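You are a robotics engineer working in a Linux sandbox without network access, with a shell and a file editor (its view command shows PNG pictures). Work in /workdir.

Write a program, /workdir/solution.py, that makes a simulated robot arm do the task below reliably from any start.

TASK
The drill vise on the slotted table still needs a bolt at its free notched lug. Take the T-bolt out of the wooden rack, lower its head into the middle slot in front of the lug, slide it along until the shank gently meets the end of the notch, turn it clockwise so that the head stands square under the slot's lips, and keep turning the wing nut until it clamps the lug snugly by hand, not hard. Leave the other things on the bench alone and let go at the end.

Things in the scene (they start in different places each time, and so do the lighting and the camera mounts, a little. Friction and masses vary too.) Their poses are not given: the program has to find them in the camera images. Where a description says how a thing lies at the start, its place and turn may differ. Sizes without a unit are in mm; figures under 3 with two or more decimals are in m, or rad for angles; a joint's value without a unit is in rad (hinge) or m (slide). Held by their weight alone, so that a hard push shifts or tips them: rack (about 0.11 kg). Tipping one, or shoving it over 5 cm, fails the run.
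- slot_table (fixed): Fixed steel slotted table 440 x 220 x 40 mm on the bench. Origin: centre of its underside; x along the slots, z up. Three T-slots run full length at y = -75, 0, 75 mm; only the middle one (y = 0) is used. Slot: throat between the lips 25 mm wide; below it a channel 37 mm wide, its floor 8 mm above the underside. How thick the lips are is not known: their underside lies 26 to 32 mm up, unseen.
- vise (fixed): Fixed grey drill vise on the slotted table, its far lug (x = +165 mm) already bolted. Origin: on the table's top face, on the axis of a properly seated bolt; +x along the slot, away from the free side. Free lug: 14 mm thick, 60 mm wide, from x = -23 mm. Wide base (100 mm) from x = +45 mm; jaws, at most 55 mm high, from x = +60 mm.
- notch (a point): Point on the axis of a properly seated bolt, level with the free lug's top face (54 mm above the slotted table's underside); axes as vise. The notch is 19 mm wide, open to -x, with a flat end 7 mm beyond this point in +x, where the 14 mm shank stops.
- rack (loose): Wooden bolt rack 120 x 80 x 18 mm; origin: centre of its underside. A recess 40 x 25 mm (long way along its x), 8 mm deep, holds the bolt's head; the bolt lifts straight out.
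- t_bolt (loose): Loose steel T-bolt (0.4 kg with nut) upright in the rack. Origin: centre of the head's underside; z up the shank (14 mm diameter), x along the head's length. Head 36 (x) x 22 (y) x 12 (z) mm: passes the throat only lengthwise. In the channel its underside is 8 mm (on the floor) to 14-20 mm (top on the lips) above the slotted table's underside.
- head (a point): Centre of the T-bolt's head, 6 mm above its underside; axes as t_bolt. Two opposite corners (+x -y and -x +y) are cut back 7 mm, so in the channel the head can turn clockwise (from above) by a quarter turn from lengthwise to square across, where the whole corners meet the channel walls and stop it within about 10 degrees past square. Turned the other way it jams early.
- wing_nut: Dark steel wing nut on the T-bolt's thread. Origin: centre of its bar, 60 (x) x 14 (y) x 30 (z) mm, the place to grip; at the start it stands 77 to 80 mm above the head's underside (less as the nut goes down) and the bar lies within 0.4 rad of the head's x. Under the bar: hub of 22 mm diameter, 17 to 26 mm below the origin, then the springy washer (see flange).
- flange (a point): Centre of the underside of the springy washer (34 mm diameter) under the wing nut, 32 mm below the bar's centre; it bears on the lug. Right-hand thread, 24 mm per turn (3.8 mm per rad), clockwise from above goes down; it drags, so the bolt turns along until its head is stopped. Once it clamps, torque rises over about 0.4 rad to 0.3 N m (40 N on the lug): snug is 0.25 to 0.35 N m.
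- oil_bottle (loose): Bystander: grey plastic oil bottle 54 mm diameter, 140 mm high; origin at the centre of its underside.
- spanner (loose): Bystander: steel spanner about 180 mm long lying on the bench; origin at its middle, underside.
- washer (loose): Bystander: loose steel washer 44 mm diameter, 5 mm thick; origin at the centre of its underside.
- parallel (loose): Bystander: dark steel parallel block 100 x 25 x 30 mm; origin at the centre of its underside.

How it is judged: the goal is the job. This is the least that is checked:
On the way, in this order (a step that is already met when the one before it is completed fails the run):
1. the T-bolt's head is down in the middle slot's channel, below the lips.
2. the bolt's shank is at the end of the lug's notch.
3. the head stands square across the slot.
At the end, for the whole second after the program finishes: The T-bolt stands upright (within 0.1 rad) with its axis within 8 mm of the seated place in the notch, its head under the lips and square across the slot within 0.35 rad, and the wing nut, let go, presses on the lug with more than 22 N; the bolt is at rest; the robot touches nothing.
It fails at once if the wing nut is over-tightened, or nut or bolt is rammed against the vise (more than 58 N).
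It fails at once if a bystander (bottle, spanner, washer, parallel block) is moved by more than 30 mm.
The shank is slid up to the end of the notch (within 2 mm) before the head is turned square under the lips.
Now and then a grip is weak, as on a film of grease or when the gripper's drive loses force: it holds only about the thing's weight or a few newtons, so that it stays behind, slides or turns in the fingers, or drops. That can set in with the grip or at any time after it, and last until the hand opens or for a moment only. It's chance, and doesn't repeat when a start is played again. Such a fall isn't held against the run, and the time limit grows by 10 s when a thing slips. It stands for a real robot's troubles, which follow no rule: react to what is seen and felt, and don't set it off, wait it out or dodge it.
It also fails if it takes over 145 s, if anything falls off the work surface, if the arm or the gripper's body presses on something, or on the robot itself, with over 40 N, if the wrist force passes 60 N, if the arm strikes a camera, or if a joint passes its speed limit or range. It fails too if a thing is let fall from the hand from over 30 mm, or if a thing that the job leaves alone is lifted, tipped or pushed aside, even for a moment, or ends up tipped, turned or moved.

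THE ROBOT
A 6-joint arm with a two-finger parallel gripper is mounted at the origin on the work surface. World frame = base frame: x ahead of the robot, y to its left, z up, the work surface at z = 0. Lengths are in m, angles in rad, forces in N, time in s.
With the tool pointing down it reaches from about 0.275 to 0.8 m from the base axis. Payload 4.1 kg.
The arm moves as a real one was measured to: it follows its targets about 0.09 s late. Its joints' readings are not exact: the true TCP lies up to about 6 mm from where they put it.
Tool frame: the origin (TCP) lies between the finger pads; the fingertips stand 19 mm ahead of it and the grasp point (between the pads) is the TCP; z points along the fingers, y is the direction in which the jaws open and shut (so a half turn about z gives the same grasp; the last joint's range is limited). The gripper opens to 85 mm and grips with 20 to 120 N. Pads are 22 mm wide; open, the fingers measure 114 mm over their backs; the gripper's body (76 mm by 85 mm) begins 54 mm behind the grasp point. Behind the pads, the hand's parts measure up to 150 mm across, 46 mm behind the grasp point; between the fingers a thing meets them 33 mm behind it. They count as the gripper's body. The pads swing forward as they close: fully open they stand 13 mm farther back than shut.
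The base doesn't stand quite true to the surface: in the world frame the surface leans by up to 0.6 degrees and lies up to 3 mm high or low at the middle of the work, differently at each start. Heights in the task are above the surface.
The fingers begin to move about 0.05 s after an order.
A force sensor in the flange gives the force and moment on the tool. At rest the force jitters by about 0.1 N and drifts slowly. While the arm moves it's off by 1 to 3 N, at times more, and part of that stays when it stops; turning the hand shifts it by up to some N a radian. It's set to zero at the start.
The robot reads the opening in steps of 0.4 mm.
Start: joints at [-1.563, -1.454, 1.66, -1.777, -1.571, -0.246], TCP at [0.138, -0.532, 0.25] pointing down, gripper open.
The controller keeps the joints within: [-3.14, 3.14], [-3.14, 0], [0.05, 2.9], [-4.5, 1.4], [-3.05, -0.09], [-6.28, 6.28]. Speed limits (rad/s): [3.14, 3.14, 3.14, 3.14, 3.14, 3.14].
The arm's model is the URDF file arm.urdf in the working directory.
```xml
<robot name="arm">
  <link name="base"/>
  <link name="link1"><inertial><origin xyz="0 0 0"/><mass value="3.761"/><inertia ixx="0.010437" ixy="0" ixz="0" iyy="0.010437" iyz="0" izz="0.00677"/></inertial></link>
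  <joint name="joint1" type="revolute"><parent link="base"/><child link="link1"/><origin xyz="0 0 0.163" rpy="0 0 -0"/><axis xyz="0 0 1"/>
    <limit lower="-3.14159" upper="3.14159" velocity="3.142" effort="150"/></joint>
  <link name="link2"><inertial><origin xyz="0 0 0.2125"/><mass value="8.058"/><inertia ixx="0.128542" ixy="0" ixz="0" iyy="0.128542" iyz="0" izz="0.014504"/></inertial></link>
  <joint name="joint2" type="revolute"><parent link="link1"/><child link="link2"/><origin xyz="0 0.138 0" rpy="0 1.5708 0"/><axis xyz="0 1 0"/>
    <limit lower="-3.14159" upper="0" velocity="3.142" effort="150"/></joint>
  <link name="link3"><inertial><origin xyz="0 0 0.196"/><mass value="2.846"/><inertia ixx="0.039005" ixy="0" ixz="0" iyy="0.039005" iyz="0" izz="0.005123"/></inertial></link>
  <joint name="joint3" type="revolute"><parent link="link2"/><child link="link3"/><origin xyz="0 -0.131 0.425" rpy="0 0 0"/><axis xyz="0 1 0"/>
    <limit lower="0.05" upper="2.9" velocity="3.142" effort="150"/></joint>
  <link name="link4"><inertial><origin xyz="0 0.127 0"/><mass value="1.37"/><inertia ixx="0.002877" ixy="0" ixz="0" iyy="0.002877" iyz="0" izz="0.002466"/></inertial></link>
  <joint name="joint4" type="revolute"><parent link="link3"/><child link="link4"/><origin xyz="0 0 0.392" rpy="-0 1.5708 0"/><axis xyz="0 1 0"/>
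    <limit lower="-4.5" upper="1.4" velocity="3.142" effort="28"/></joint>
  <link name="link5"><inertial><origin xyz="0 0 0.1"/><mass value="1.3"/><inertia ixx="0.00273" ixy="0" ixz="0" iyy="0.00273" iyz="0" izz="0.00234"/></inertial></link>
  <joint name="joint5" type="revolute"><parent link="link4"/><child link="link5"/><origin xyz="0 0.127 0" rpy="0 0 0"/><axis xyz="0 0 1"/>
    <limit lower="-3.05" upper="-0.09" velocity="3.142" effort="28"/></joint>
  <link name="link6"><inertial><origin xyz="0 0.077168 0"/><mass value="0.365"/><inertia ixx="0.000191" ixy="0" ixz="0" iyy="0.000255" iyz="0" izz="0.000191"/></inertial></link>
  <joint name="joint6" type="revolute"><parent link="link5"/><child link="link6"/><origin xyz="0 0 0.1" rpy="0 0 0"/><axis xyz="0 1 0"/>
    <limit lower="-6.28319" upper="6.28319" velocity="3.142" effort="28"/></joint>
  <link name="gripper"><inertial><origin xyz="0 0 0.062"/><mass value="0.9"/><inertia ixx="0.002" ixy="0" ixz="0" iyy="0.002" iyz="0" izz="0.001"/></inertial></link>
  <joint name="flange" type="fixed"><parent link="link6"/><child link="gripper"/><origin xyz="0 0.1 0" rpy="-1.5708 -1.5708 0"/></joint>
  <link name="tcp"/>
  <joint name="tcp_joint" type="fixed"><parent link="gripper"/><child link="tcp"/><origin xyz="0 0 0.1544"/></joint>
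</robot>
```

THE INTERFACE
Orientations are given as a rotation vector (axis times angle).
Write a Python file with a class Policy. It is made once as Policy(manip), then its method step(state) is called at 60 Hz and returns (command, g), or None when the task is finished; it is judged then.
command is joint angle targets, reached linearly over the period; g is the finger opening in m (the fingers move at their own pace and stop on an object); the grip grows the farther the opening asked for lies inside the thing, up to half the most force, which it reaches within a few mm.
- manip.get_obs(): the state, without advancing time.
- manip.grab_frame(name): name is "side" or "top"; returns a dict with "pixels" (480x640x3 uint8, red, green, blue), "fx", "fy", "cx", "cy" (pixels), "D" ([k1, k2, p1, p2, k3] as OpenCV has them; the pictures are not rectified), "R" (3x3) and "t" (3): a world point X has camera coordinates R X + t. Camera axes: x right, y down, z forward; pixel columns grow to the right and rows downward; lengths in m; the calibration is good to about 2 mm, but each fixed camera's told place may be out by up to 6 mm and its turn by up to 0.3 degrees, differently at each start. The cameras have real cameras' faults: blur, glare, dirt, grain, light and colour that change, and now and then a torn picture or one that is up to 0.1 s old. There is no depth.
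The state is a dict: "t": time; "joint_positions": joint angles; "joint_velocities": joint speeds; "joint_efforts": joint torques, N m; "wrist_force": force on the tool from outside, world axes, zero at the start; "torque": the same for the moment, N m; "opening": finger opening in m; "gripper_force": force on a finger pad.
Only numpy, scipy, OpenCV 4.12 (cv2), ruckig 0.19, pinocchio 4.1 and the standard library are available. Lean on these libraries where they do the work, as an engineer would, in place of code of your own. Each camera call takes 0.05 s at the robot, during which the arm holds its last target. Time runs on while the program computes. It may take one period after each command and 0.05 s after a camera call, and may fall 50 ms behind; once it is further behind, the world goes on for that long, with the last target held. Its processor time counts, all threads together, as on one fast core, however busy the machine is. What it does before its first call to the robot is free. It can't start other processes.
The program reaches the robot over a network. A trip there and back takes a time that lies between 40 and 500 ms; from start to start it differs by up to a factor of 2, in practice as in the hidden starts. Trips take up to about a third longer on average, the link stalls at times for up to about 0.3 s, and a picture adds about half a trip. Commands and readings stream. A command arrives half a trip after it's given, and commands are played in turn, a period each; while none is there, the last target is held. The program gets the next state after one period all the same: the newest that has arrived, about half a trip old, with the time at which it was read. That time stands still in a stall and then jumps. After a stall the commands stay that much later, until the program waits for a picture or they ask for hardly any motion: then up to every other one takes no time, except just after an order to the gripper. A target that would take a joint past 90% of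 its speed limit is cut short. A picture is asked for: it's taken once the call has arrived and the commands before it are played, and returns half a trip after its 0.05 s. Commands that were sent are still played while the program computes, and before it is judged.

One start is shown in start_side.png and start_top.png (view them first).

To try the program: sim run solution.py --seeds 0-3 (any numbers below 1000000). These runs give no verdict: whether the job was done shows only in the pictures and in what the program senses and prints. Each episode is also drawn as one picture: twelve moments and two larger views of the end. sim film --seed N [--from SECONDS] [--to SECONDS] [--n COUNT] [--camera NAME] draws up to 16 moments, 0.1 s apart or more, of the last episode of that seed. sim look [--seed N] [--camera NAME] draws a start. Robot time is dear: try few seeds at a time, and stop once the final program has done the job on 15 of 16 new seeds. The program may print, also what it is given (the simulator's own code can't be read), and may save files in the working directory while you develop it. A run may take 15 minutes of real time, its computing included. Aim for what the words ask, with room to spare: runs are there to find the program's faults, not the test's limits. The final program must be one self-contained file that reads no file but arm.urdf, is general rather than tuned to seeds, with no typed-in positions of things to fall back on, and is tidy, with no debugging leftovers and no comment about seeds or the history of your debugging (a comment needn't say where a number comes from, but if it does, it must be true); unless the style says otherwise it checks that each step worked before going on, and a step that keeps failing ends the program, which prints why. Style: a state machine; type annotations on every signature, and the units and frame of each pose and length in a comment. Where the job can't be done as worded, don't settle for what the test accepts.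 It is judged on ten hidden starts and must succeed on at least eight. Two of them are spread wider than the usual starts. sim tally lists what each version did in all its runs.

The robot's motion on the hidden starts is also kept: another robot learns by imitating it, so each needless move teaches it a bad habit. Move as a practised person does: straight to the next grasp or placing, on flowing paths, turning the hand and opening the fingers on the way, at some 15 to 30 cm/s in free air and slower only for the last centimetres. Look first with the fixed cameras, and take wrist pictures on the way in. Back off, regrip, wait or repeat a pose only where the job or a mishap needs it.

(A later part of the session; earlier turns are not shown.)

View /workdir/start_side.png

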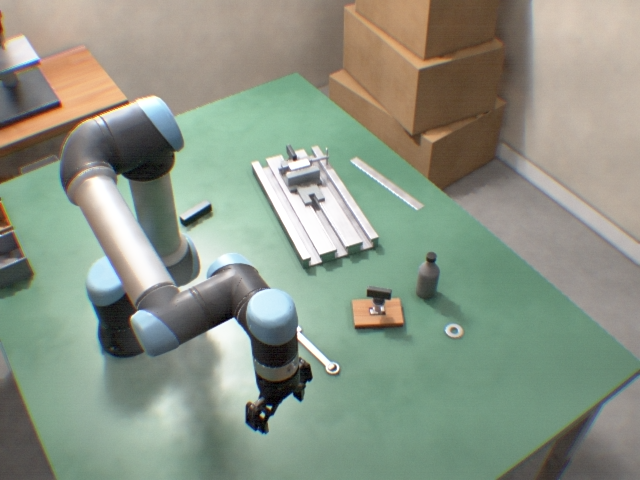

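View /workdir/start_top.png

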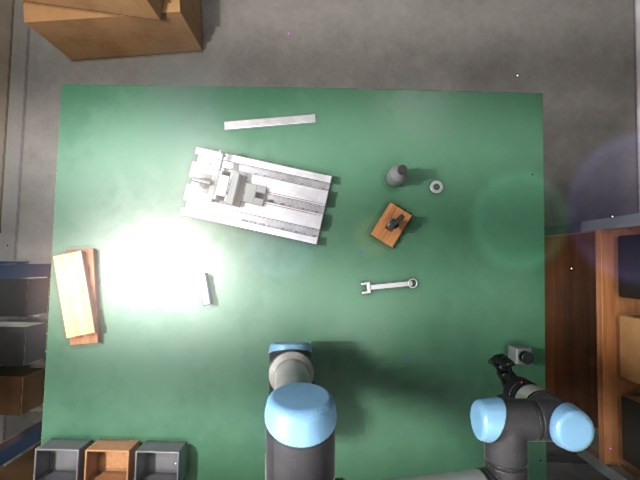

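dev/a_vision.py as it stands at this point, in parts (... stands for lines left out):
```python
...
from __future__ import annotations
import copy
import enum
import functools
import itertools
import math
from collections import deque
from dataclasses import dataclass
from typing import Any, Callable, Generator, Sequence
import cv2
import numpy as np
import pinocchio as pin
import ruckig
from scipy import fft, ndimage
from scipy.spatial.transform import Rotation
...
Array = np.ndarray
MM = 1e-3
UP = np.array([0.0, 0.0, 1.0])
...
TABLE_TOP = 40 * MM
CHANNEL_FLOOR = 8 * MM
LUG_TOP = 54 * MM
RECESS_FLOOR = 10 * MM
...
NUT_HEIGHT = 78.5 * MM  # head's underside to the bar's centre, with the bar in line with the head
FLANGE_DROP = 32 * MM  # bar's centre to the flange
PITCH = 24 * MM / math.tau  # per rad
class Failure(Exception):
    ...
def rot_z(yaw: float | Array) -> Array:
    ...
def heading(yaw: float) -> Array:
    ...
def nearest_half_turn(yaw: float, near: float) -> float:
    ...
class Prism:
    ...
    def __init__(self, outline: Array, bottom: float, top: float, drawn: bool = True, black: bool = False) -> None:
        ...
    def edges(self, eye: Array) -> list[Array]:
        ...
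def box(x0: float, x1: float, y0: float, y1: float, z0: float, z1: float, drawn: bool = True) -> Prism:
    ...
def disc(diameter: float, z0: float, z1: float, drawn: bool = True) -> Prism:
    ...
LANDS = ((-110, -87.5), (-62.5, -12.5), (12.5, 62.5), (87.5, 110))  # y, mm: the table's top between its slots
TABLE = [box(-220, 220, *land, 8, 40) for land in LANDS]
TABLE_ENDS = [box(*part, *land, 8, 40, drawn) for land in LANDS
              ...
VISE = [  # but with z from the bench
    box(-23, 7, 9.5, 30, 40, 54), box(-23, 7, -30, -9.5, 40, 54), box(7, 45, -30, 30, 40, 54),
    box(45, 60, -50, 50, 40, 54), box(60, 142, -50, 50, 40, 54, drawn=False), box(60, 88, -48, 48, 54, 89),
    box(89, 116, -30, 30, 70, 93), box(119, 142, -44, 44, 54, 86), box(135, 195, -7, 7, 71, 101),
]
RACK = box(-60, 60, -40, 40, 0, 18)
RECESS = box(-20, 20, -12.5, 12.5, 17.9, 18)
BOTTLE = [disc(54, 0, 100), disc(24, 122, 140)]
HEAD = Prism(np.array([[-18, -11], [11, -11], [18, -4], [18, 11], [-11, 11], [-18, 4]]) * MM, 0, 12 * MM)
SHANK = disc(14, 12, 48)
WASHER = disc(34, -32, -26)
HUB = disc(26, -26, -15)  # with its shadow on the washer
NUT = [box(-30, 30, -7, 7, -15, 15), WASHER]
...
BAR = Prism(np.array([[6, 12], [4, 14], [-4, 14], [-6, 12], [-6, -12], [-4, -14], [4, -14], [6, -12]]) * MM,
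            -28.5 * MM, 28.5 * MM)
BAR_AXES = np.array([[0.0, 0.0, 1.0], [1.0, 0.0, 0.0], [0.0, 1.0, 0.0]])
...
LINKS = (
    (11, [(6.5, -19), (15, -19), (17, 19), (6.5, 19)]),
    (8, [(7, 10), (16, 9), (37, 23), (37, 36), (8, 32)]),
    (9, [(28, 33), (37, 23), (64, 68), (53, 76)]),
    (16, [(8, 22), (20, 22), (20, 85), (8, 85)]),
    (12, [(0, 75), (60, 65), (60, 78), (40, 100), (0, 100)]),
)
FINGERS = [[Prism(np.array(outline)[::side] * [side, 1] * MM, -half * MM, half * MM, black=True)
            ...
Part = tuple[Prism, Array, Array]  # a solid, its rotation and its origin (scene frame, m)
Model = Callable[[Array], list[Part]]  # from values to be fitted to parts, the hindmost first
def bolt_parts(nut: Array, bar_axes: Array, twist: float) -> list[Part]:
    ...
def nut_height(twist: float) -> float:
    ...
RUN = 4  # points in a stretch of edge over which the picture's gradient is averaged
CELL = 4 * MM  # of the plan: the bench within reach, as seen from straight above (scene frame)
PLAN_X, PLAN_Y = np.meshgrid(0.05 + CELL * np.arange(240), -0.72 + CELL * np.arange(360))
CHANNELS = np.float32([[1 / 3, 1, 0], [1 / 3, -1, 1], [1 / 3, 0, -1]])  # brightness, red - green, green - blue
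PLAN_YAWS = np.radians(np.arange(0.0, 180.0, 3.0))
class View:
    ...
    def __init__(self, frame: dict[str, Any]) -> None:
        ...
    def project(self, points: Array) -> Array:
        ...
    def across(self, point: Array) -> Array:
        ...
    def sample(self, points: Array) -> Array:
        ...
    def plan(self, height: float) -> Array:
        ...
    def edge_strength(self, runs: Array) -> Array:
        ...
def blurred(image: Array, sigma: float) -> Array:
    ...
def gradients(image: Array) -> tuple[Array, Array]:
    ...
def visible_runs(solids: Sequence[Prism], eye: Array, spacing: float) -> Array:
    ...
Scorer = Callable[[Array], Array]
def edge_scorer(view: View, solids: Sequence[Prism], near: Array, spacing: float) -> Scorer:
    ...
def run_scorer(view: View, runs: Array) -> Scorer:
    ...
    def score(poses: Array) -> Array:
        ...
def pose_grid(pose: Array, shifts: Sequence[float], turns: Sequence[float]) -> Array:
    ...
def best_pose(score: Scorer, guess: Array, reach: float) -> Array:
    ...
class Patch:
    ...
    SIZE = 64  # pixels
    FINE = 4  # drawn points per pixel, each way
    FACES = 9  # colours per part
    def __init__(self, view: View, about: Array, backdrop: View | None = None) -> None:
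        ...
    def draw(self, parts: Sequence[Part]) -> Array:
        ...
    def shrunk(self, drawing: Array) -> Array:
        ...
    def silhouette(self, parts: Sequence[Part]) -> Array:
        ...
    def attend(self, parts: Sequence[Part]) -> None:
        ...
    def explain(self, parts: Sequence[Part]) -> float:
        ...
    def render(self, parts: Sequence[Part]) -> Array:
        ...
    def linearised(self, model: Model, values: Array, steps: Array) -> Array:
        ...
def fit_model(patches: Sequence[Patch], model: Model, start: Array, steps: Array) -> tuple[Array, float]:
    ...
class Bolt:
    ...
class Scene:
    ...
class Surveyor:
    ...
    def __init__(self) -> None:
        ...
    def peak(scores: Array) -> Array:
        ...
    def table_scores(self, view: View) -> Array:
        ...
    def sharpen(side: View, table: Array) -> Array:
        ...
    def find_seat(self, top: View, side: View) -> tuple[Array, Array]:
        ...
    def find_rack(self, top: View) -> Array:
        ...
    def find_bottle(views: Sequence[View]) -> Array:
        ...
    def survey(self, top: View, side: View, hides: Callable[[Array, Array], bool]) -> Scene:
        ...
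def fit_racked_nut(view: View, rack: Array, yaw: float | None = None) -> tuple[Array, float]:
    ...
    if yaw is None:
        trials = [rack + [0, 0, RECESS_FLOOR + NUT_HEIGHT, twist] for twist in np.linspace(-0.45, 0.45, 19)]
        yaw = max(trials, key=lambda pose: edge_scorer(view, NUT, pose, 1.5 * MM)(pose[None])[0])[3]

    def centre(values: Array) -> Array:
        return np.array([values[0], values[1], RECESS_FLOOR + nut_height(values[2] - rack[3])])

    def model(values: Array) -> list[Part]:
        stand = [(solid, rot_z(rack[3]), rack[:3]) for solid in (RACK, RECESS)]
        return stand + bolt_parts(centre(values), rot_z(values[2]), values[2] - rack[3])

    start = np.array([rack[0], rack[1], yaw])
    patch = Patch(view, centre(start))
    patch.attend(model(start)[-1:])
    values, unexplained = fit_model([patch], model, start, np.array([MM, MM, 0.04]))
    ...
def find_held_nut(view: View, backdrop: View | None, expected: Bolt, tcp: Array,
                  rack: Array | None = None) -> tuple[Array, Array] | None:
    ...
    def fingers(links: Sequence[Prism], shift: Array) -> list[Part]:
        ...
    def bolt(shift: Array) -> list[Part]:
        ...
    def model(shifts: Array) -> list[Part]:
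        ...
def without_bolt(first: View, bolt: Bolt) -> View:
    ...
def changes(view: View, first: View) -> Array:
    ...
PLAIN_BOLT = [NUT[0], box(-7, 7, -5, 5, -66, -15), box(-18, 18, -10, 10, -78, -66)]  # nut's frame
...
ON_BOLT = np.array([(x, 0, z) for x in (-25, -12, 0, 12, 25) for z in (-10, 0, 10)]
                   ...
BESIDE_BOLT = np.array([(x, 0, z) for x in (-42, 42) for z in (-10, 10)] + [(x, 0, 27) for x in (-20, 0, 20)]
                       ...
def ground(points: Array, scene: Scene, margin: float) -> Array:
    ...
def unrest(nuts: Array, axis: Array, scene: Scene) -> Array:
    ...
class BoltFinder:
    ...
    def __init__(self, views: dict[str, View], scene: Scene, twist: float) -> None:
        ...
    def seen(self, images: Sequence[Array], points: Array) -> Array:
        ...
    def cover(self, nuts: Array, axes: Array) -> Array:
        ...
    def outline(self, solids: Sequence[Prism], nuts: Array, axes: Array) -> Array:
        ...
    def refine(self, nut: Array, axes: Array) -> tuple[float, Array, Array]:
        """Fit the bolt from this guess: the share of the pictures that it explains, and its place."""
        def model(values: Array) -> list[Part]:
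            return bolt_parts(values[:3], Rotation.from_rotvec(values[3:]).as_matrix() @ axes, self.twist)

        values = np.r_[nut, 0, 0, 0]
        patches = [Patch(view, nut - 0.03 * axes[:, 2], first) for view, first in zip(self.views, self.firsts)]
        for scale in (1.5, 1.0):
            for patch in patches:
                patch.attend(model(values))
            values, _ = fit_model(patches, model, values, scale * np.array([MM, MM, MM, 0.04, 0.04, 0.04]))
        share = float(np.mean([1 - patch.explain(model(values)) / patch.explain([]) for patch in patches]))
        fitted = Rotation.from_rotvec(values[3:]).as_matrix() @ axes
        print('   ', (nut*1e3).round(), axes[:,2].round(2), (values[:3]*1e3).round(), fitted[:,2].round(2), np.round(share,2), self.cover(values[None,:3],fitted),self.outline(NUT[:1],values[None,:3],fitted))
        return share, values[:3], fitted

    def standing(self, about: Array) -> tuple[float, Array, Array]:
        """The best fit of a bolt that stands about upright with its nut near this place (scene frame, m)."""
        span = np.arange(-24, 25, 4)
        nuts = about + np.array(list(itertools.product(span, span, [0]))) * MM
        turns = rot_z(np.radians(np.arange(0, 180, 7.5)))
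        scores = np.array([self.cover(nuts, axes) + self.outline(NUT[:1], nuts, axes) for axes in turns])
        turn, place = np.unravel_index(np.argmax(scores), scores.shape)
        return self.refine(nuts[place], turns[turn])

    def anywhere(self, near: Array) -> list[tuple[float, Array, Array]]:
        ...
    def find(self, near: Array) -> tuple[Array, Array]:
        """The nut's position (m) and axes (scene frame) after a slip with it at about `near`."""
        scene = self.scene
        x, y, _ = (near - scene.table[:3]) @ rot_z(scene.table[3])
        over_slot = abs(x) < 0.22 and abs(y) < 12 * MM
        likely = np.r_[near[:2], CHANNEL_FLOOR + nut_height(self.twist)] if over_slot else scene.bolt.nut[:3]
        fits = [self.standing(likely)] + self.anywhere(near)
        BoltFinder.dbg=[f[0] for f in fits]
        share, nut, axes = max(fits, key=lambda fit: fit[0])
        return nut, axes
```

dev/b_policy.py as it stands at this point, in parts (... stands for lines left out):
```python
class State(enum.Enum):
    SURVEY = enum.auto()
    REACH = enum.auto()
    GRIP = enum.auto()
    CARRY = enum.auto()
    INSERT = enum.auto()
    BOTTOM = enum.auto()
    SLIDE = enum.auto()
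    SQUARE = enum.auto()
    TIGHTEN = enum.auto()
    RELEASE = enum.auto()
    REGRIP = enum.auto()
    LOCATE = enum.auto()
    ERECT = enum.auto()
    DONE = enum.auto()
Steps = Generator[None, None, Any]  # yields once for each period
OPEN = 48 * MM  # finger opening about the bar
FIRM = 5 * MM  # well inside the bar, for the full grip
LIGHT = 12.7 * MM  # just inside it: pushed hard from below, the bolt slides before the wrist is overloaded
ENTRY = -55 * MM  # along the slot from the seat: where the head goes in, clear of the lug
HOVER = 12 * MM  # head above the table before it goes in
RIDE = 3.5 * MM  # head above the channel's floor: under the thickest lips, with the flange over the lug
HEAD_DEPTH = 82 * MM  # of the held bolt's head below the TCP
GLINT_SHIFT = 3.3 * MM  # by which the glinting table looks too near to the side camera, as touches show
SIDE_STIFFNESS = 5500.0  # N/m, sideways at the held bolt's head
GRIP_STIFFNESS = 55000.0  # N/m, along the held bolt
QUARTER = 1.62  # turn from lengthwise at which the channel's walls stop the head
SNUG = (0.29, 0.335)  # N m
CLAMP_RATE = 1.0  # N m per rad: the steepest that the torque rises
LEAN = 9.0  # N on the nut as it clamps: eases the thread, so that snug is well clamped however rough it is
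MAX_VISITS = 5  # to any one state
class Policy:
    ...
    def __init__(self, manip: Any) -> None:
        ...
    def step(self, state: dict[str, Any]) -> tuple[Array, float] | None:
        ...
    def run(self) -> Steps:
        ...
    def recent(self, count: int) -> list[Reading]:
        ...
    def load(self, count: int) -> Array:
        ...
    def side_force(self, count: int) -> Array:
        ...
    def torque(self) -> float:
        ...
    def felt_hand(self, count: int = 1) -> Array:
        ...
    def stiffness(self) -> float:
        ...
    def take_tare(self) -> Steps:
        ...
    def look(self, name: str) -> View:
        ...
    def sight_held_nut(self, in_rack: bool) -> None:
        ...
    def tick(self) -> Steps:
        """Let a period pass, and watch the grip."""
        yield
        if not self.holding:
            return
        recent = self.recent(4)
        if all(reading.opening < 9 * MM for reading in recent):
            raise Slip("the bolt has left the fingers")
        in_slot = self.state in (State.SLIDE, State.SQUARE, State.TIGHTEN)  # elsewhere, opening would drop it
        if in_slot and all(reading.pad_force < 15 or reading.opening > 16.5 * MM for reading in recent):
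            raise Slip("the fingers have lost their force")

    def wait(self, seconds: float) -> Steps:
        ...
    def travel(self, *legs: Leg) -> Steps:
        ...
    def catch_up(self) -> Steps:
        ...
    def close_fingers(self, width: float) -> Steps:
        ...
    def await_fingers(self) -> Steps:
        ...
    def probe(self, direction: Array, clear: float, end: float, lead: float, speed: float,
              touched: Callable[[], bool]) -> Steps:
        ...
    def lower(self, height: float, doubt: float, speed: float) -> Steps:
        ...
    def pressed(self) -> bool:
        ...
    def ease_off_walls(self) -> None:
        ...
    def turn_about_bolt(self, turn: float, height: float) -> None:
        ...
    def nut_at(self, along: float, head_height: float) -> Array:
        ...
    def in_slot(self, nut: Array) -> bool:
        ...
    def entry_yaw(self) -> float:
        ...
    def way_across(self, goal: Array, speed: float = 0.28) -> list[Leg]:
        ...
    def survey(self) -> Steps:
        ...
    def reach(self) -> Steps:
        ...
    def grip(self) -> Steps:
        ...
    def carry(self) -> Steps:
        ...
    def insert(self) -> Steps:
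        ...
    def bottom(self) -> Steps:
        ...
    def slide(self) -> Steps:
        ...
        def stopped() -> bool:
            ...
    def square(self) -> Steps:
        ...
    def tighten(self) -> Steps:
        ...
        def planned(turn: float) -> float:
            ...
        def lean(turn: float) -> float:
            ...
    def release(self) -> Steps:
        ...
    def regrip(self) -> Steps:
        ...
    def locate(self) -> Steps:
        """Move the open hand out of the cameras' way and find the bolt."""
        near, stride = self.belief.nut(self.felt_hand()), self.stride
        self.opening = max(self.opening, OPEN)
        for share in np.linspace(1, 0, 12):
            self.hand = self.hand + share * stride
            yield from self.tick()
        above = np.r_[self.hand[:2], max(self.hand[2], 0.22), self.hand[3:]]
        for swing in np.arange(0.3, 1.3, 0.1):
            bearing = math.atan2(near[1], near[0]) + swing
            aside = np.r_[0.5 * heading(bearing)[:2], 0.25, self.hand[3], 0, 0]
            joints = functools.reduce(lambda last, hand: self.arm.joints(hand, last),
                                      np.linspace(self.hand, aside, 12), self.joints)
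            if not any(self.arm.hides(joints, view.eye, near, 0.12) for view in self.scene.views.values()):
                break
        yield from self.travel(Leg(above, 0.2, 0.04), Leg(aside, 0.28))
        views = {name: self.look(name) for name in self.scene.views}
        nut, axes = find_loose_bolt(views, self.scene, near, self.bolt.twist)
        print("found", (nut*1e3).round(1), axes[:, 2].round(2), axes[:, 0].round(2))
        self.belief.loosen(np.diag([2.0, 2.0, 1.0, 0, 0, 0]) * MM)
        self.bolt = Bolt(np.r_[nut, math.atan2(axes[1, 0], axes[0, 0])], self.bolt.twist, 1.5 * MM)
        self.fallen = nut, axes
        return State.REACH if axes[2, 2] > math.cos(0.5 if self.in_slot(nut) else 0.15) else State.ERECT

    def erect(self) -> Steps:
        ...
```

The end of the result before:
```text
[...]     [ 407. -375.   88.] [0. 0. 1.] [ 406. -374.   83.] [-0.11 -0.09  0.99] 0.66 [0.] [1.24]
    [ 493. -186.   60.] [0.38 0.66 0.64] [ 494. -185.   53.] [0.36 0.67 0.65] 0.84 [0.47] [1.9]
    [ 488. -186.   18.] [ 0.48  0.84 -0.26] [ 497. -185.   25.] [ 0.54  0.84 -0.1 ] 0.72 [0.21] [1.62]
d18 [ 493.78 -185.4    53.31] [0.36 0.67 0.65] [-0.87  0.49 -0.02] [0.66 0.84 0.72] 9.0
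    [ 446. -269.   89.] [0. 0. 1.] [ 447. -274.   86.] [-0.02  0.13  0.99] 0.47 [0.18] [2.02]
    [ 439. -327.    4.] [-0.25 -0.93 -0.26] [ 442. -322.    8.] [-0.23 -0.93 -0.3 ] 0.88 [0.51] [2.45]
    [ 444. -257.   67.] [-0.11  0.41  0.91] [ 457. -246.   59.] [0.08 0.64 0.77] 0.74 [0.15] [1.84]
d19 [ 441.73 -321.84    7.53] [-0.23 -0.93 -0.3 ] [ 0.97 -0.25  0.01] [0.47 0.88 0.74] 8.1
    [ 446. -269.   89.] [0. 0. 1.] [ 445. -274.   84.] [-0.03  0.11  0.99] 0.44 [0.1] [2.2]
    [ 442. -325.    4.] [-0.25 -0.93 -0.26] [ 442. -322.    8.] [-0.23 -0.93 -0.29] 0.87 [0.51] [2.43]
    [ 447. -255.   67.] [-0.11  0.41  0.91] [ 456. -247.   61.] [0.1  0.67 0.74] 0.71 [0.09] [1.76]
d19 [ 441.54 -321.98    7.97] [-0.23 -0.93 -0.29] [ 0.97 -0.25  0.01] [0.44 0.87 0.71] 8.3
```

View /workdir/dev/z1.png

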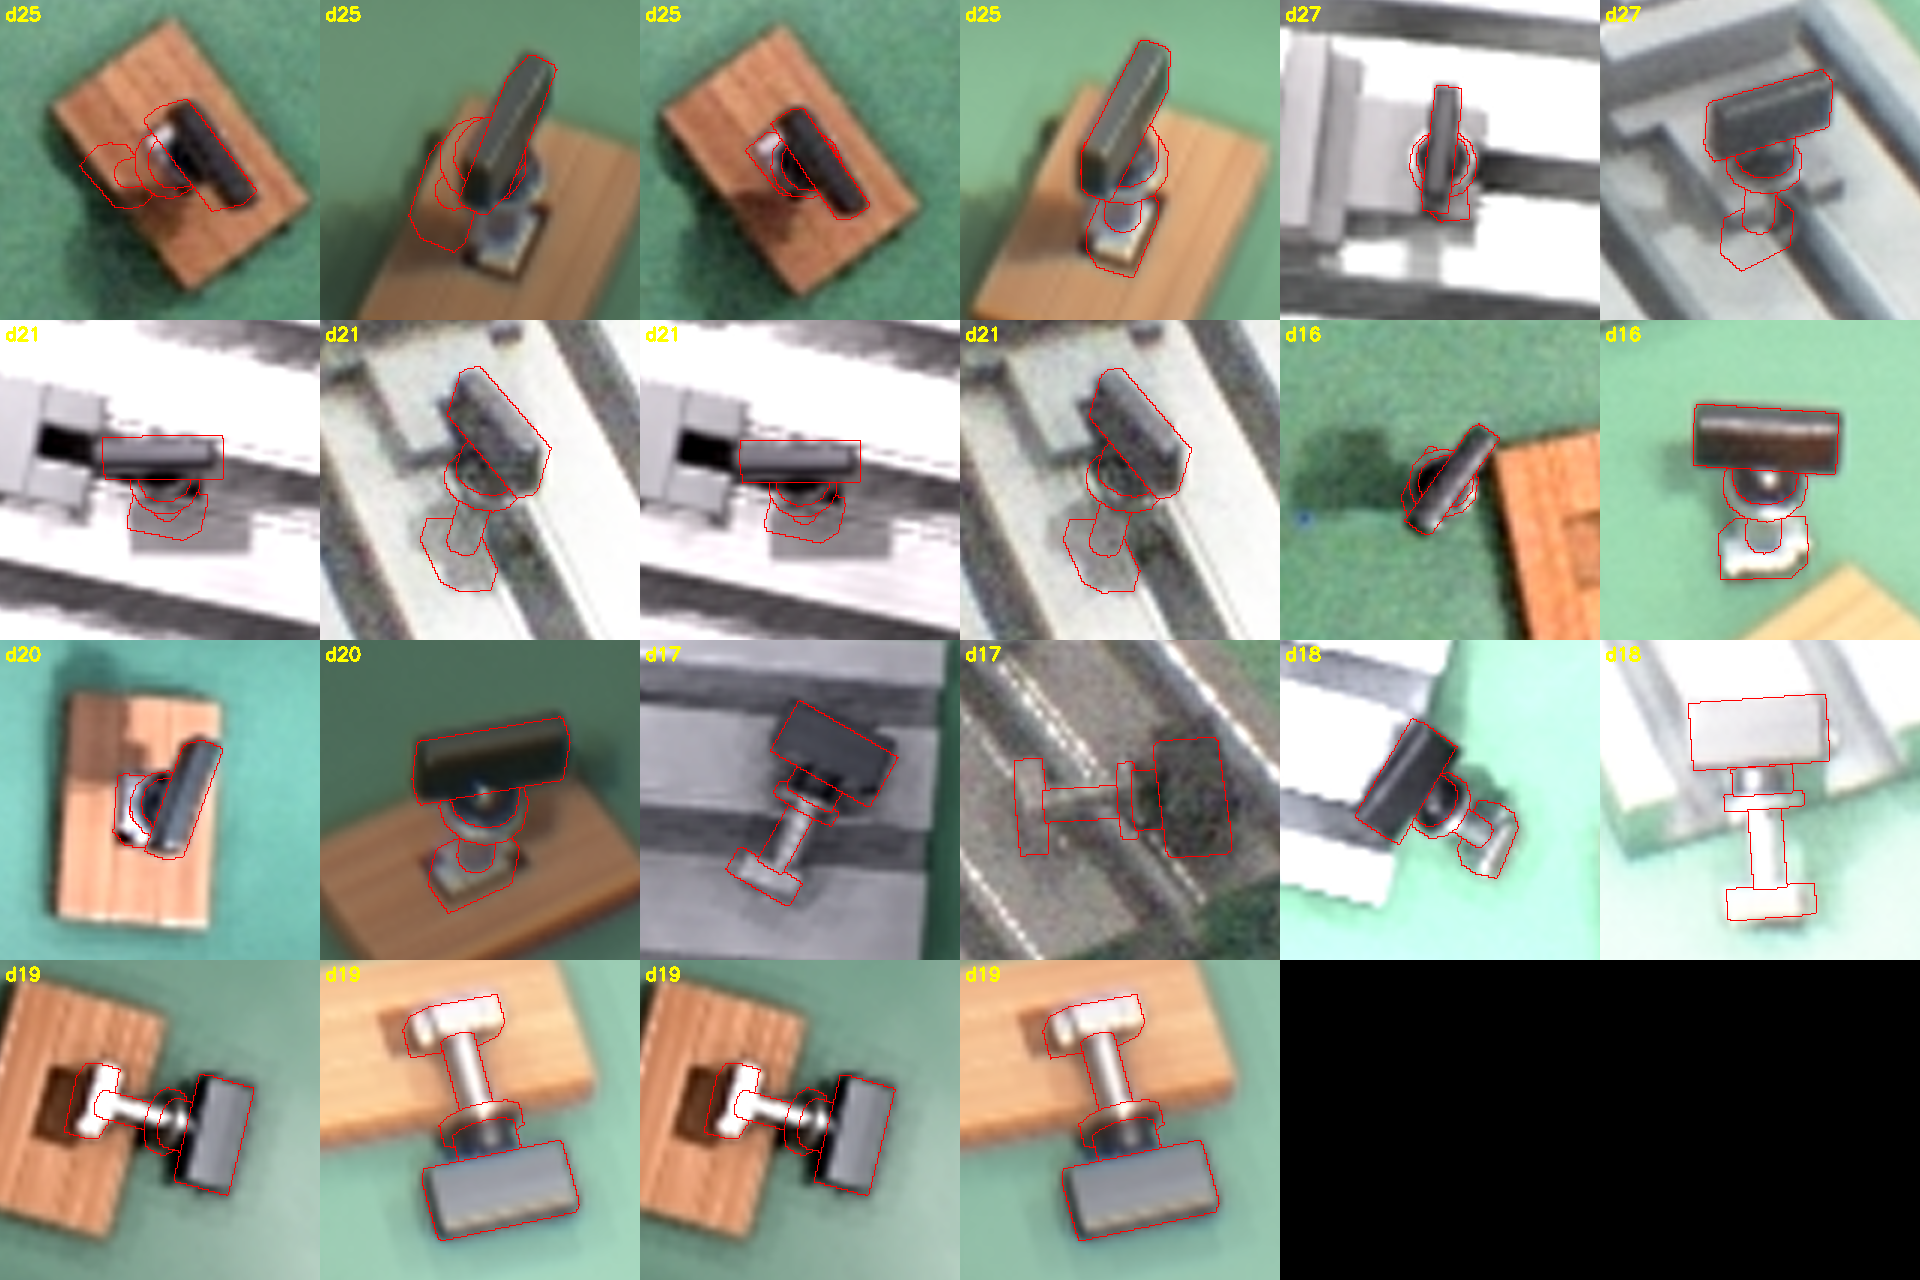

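```bash
cd /workdir && python - <<'E'
s=open('dev/a_vision.py').read()
s=s.replace('''        def model(values: Array) -> list[Part]:
            return bolt_parts(values[:3], Rotation.from_rotvec(values[3:]).as_matrix() @ axes, self.twist)
''','''        head = nut - NUT_HEIGHT * axes[:, 2]
        hidden = 2 if axes[2, 2] > 0.85 and head[2] + 15 * MM < ground(head, self.scene, 13 * MM) else 0  # in a slot

        def model(values: Array) -> list[Part]:
            return bolt_parts(values[:3], Rotation.from_rotvec(values[3:]).as_matrix() @ axes, self.twist)[hidden:]
''')
s=s.replace('''        span = np.arange(-24, 25, 4)
        nuts = about + np.array(list(itertools.product(span, span, [0]))) * MM''','''        span = np.arange(-15, 16, 3)
        nuts = about + np.array(list(itertools.product(span, span, (0, 5)))) * MM''')
s=s.replace("[self.cover(nuts, axes) + self.outline(NUT[:1], nuts, axes) for axes in turns]","[self.outline(NUT[:1], nuts, axes) for axes in turns]")
a=s.index("        over_slot = abs(x)")
s=s[:a]+'''        likely = [scene.bolt.nut[:3]]
        if abs(x) < 0.22 and abs(y) < 15 * MM:
            likely.append(np.r_[near[:2], CHANNEL_FLOOR + nut_height(self.twist)])
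        fits = [self.standing(place) for place in likely]
        if all(share < 0.8 for share, _, _ in fits):
            fits += self.anywhere(near)
        BoltFinder.dbg=[f[0] for f in fits]
        share, nut, axes = max(fits, key=lambda fit: fit[0])
        if share < 0.6:
            raise Failure("the bolt is nowhere to be seen")
        return nut, axes
'''
open('dev/a_vision.py','w').write(s)
s=open('dev/b_policy.py').read()
s=s.replace("find_loose_bolt(views, self.scene, near, self.bolt.twist)","BoltFinder(views, self.scene, self.bolt.twist).find(near)")
s=s.replace("if all(reading.opening < 9 * MM for reading in recent):","if all(reading.opening < 9 * MM or reading.pad_force < 0.5 for reading in recent):")
open('dev/b_policy.py','w').write(s)
E
python dev/loose.py d25 d27 d21 d26 d20 d17 d18 
```

View /workdir/dev/z1.png

```text
    [ 409. -362.   88.] [0. 0. 1.] [ 409. -362.   89.] [-0.  0.  1.] 0.9 [0.46] [2.09]
    [631. -31.  91.] [0. 0. 1.] [637. -29.  81.] [0.19 0.25 0.95] -1.84 [-0.44] [1.79]
d25 [ 409.15 -361.6    88.91] [-0.  0.  1.] [ 0.84  0.53 -0.  ] [ 0.9  -1.84] 2.7
    [ 409. -362.   88.] [0. 0. 1.] [ 409. -361.   88.] [0. 0. 1.] 0.9 [0.44] [2.19]
d25 [ 409.2  -361.25   87.87] [0. 0. 1.] [ 0.84  0.54 -0.  ] [0.9] 2.0
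    [ 411. -240.   88.] [0. 0. 1.] [ 412. -236.   82.] [-0.13 -0.16  0.98] 0.89 [-0.1] [1.33]
    [666. -29.  86.] [0. 0. 1.] [666. -31.  90.] [0.03 0.01 1.  ] 0.91 [0.49] [2.19]
d27 [666.23 -30.58  90.01] [0.03 0.01 1.  ] [-1.    0.08  0.03] [0.89 0.91] 2.6
    [ 500. -204.   94.] [0. 0. 1.] [ 491. -206.  100.] [0.   0.11 0.99] 0.49 [0.23] [1.07]
    [559.  47.  87.] [0. 0. 1.] [555.  46.  90.] [ 0.27 -0.02  0.96] 0.85 [0.13] [2.15]
d21 [555.49  46.37  89.68] [ 0.27 -0.02  0.96] [0.02 1.   0.02] [0.49 0.85] 2.7
    [ 500. -204.   94.] [0. 0. 1.] [ 490. -207.  103.] [0.02 0.11 0.99] 0.48 [0.25] [0.99]
    [540.  39.  39.] [-0.48 -0.84 -0.26] [536.  34.  45.] [-0.59 -0.77 -0.22] 0.59 [0.52] [1.6]
    [555.  44.  95.] [0. 0. 1.] [556.  46.  88.] [ 0.37 -0.05  0.93] 0.82 [0.15] [2.07]
d21 [555.83  46.43  88.11] [ 0.37 -0.05  0.93] [-0.02 -1.   -0.04] [0.48 0.59 0.82] 8.1
    [ 548. -407.   92.] [0. 0. 1.] [ 546. -412.   95.] [-0.03 -0.02  1.  ] 0.88 [0.6] [2.32]
d20 [ 546.34 -411.5    95.26] [-0.03 -0.02  1.  ] [-0.93  0.36 -0.02] [0.88] 1.1
    [ 416. -321.   88.] [0. 0. 1.] [ 424. -322.   82.] [-0.09 -0.15  0.99] 0.8 [0.2] [1.28]
    [599.  22.  91.] [0. 0. 1.] [594.  12. 105.] [ 0.04 -0.05  1.  ] 0.15 [-0.12] [1.46]
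    [643. -93.  60.] [ 0.87 -0.5   0.03] [645. -88.  47.] [ 0.88 -0.48  0.02] 0.79 [0.5] [1.28]
    [633. -83.  46.] [-0.66 -0.66  0.34] [634. -91.  40.] [-0.61 -0.72  0.34] 0.58 [0.49] [1.18]
d17 [ 423.81 -321.83   81.98] [-0.09 -0.15  0.99] [ 1.   -0.01  0.09] [0.8  0.15 0.79 0.58] 9.3
    [ 404. -366.   88.] [0. 0. 1.] [ 403. -364.   91.] [-0.05 -0.2   0.98] 0.79 [0.01] [1.16]
    [ 493. -186.   60.] [0.38 0.66 0.64] [ 494. -185.   53.] [0.36 0.67 0.65] 0.84 [0.47] [1.9]
    [ 488. -186.   18.] [ 0.48  0.84 -0.26] [ 497. -185.   25.] [ 0.54  0.84 -0.1 ] 0.72 [0.21] [1.62]
d18 [ 493.78 -185.4    53.31] [0.36 0.67 0.65] [-0.87  0.49 -0.02] [0.79 0.84 0.72] 8.7
```

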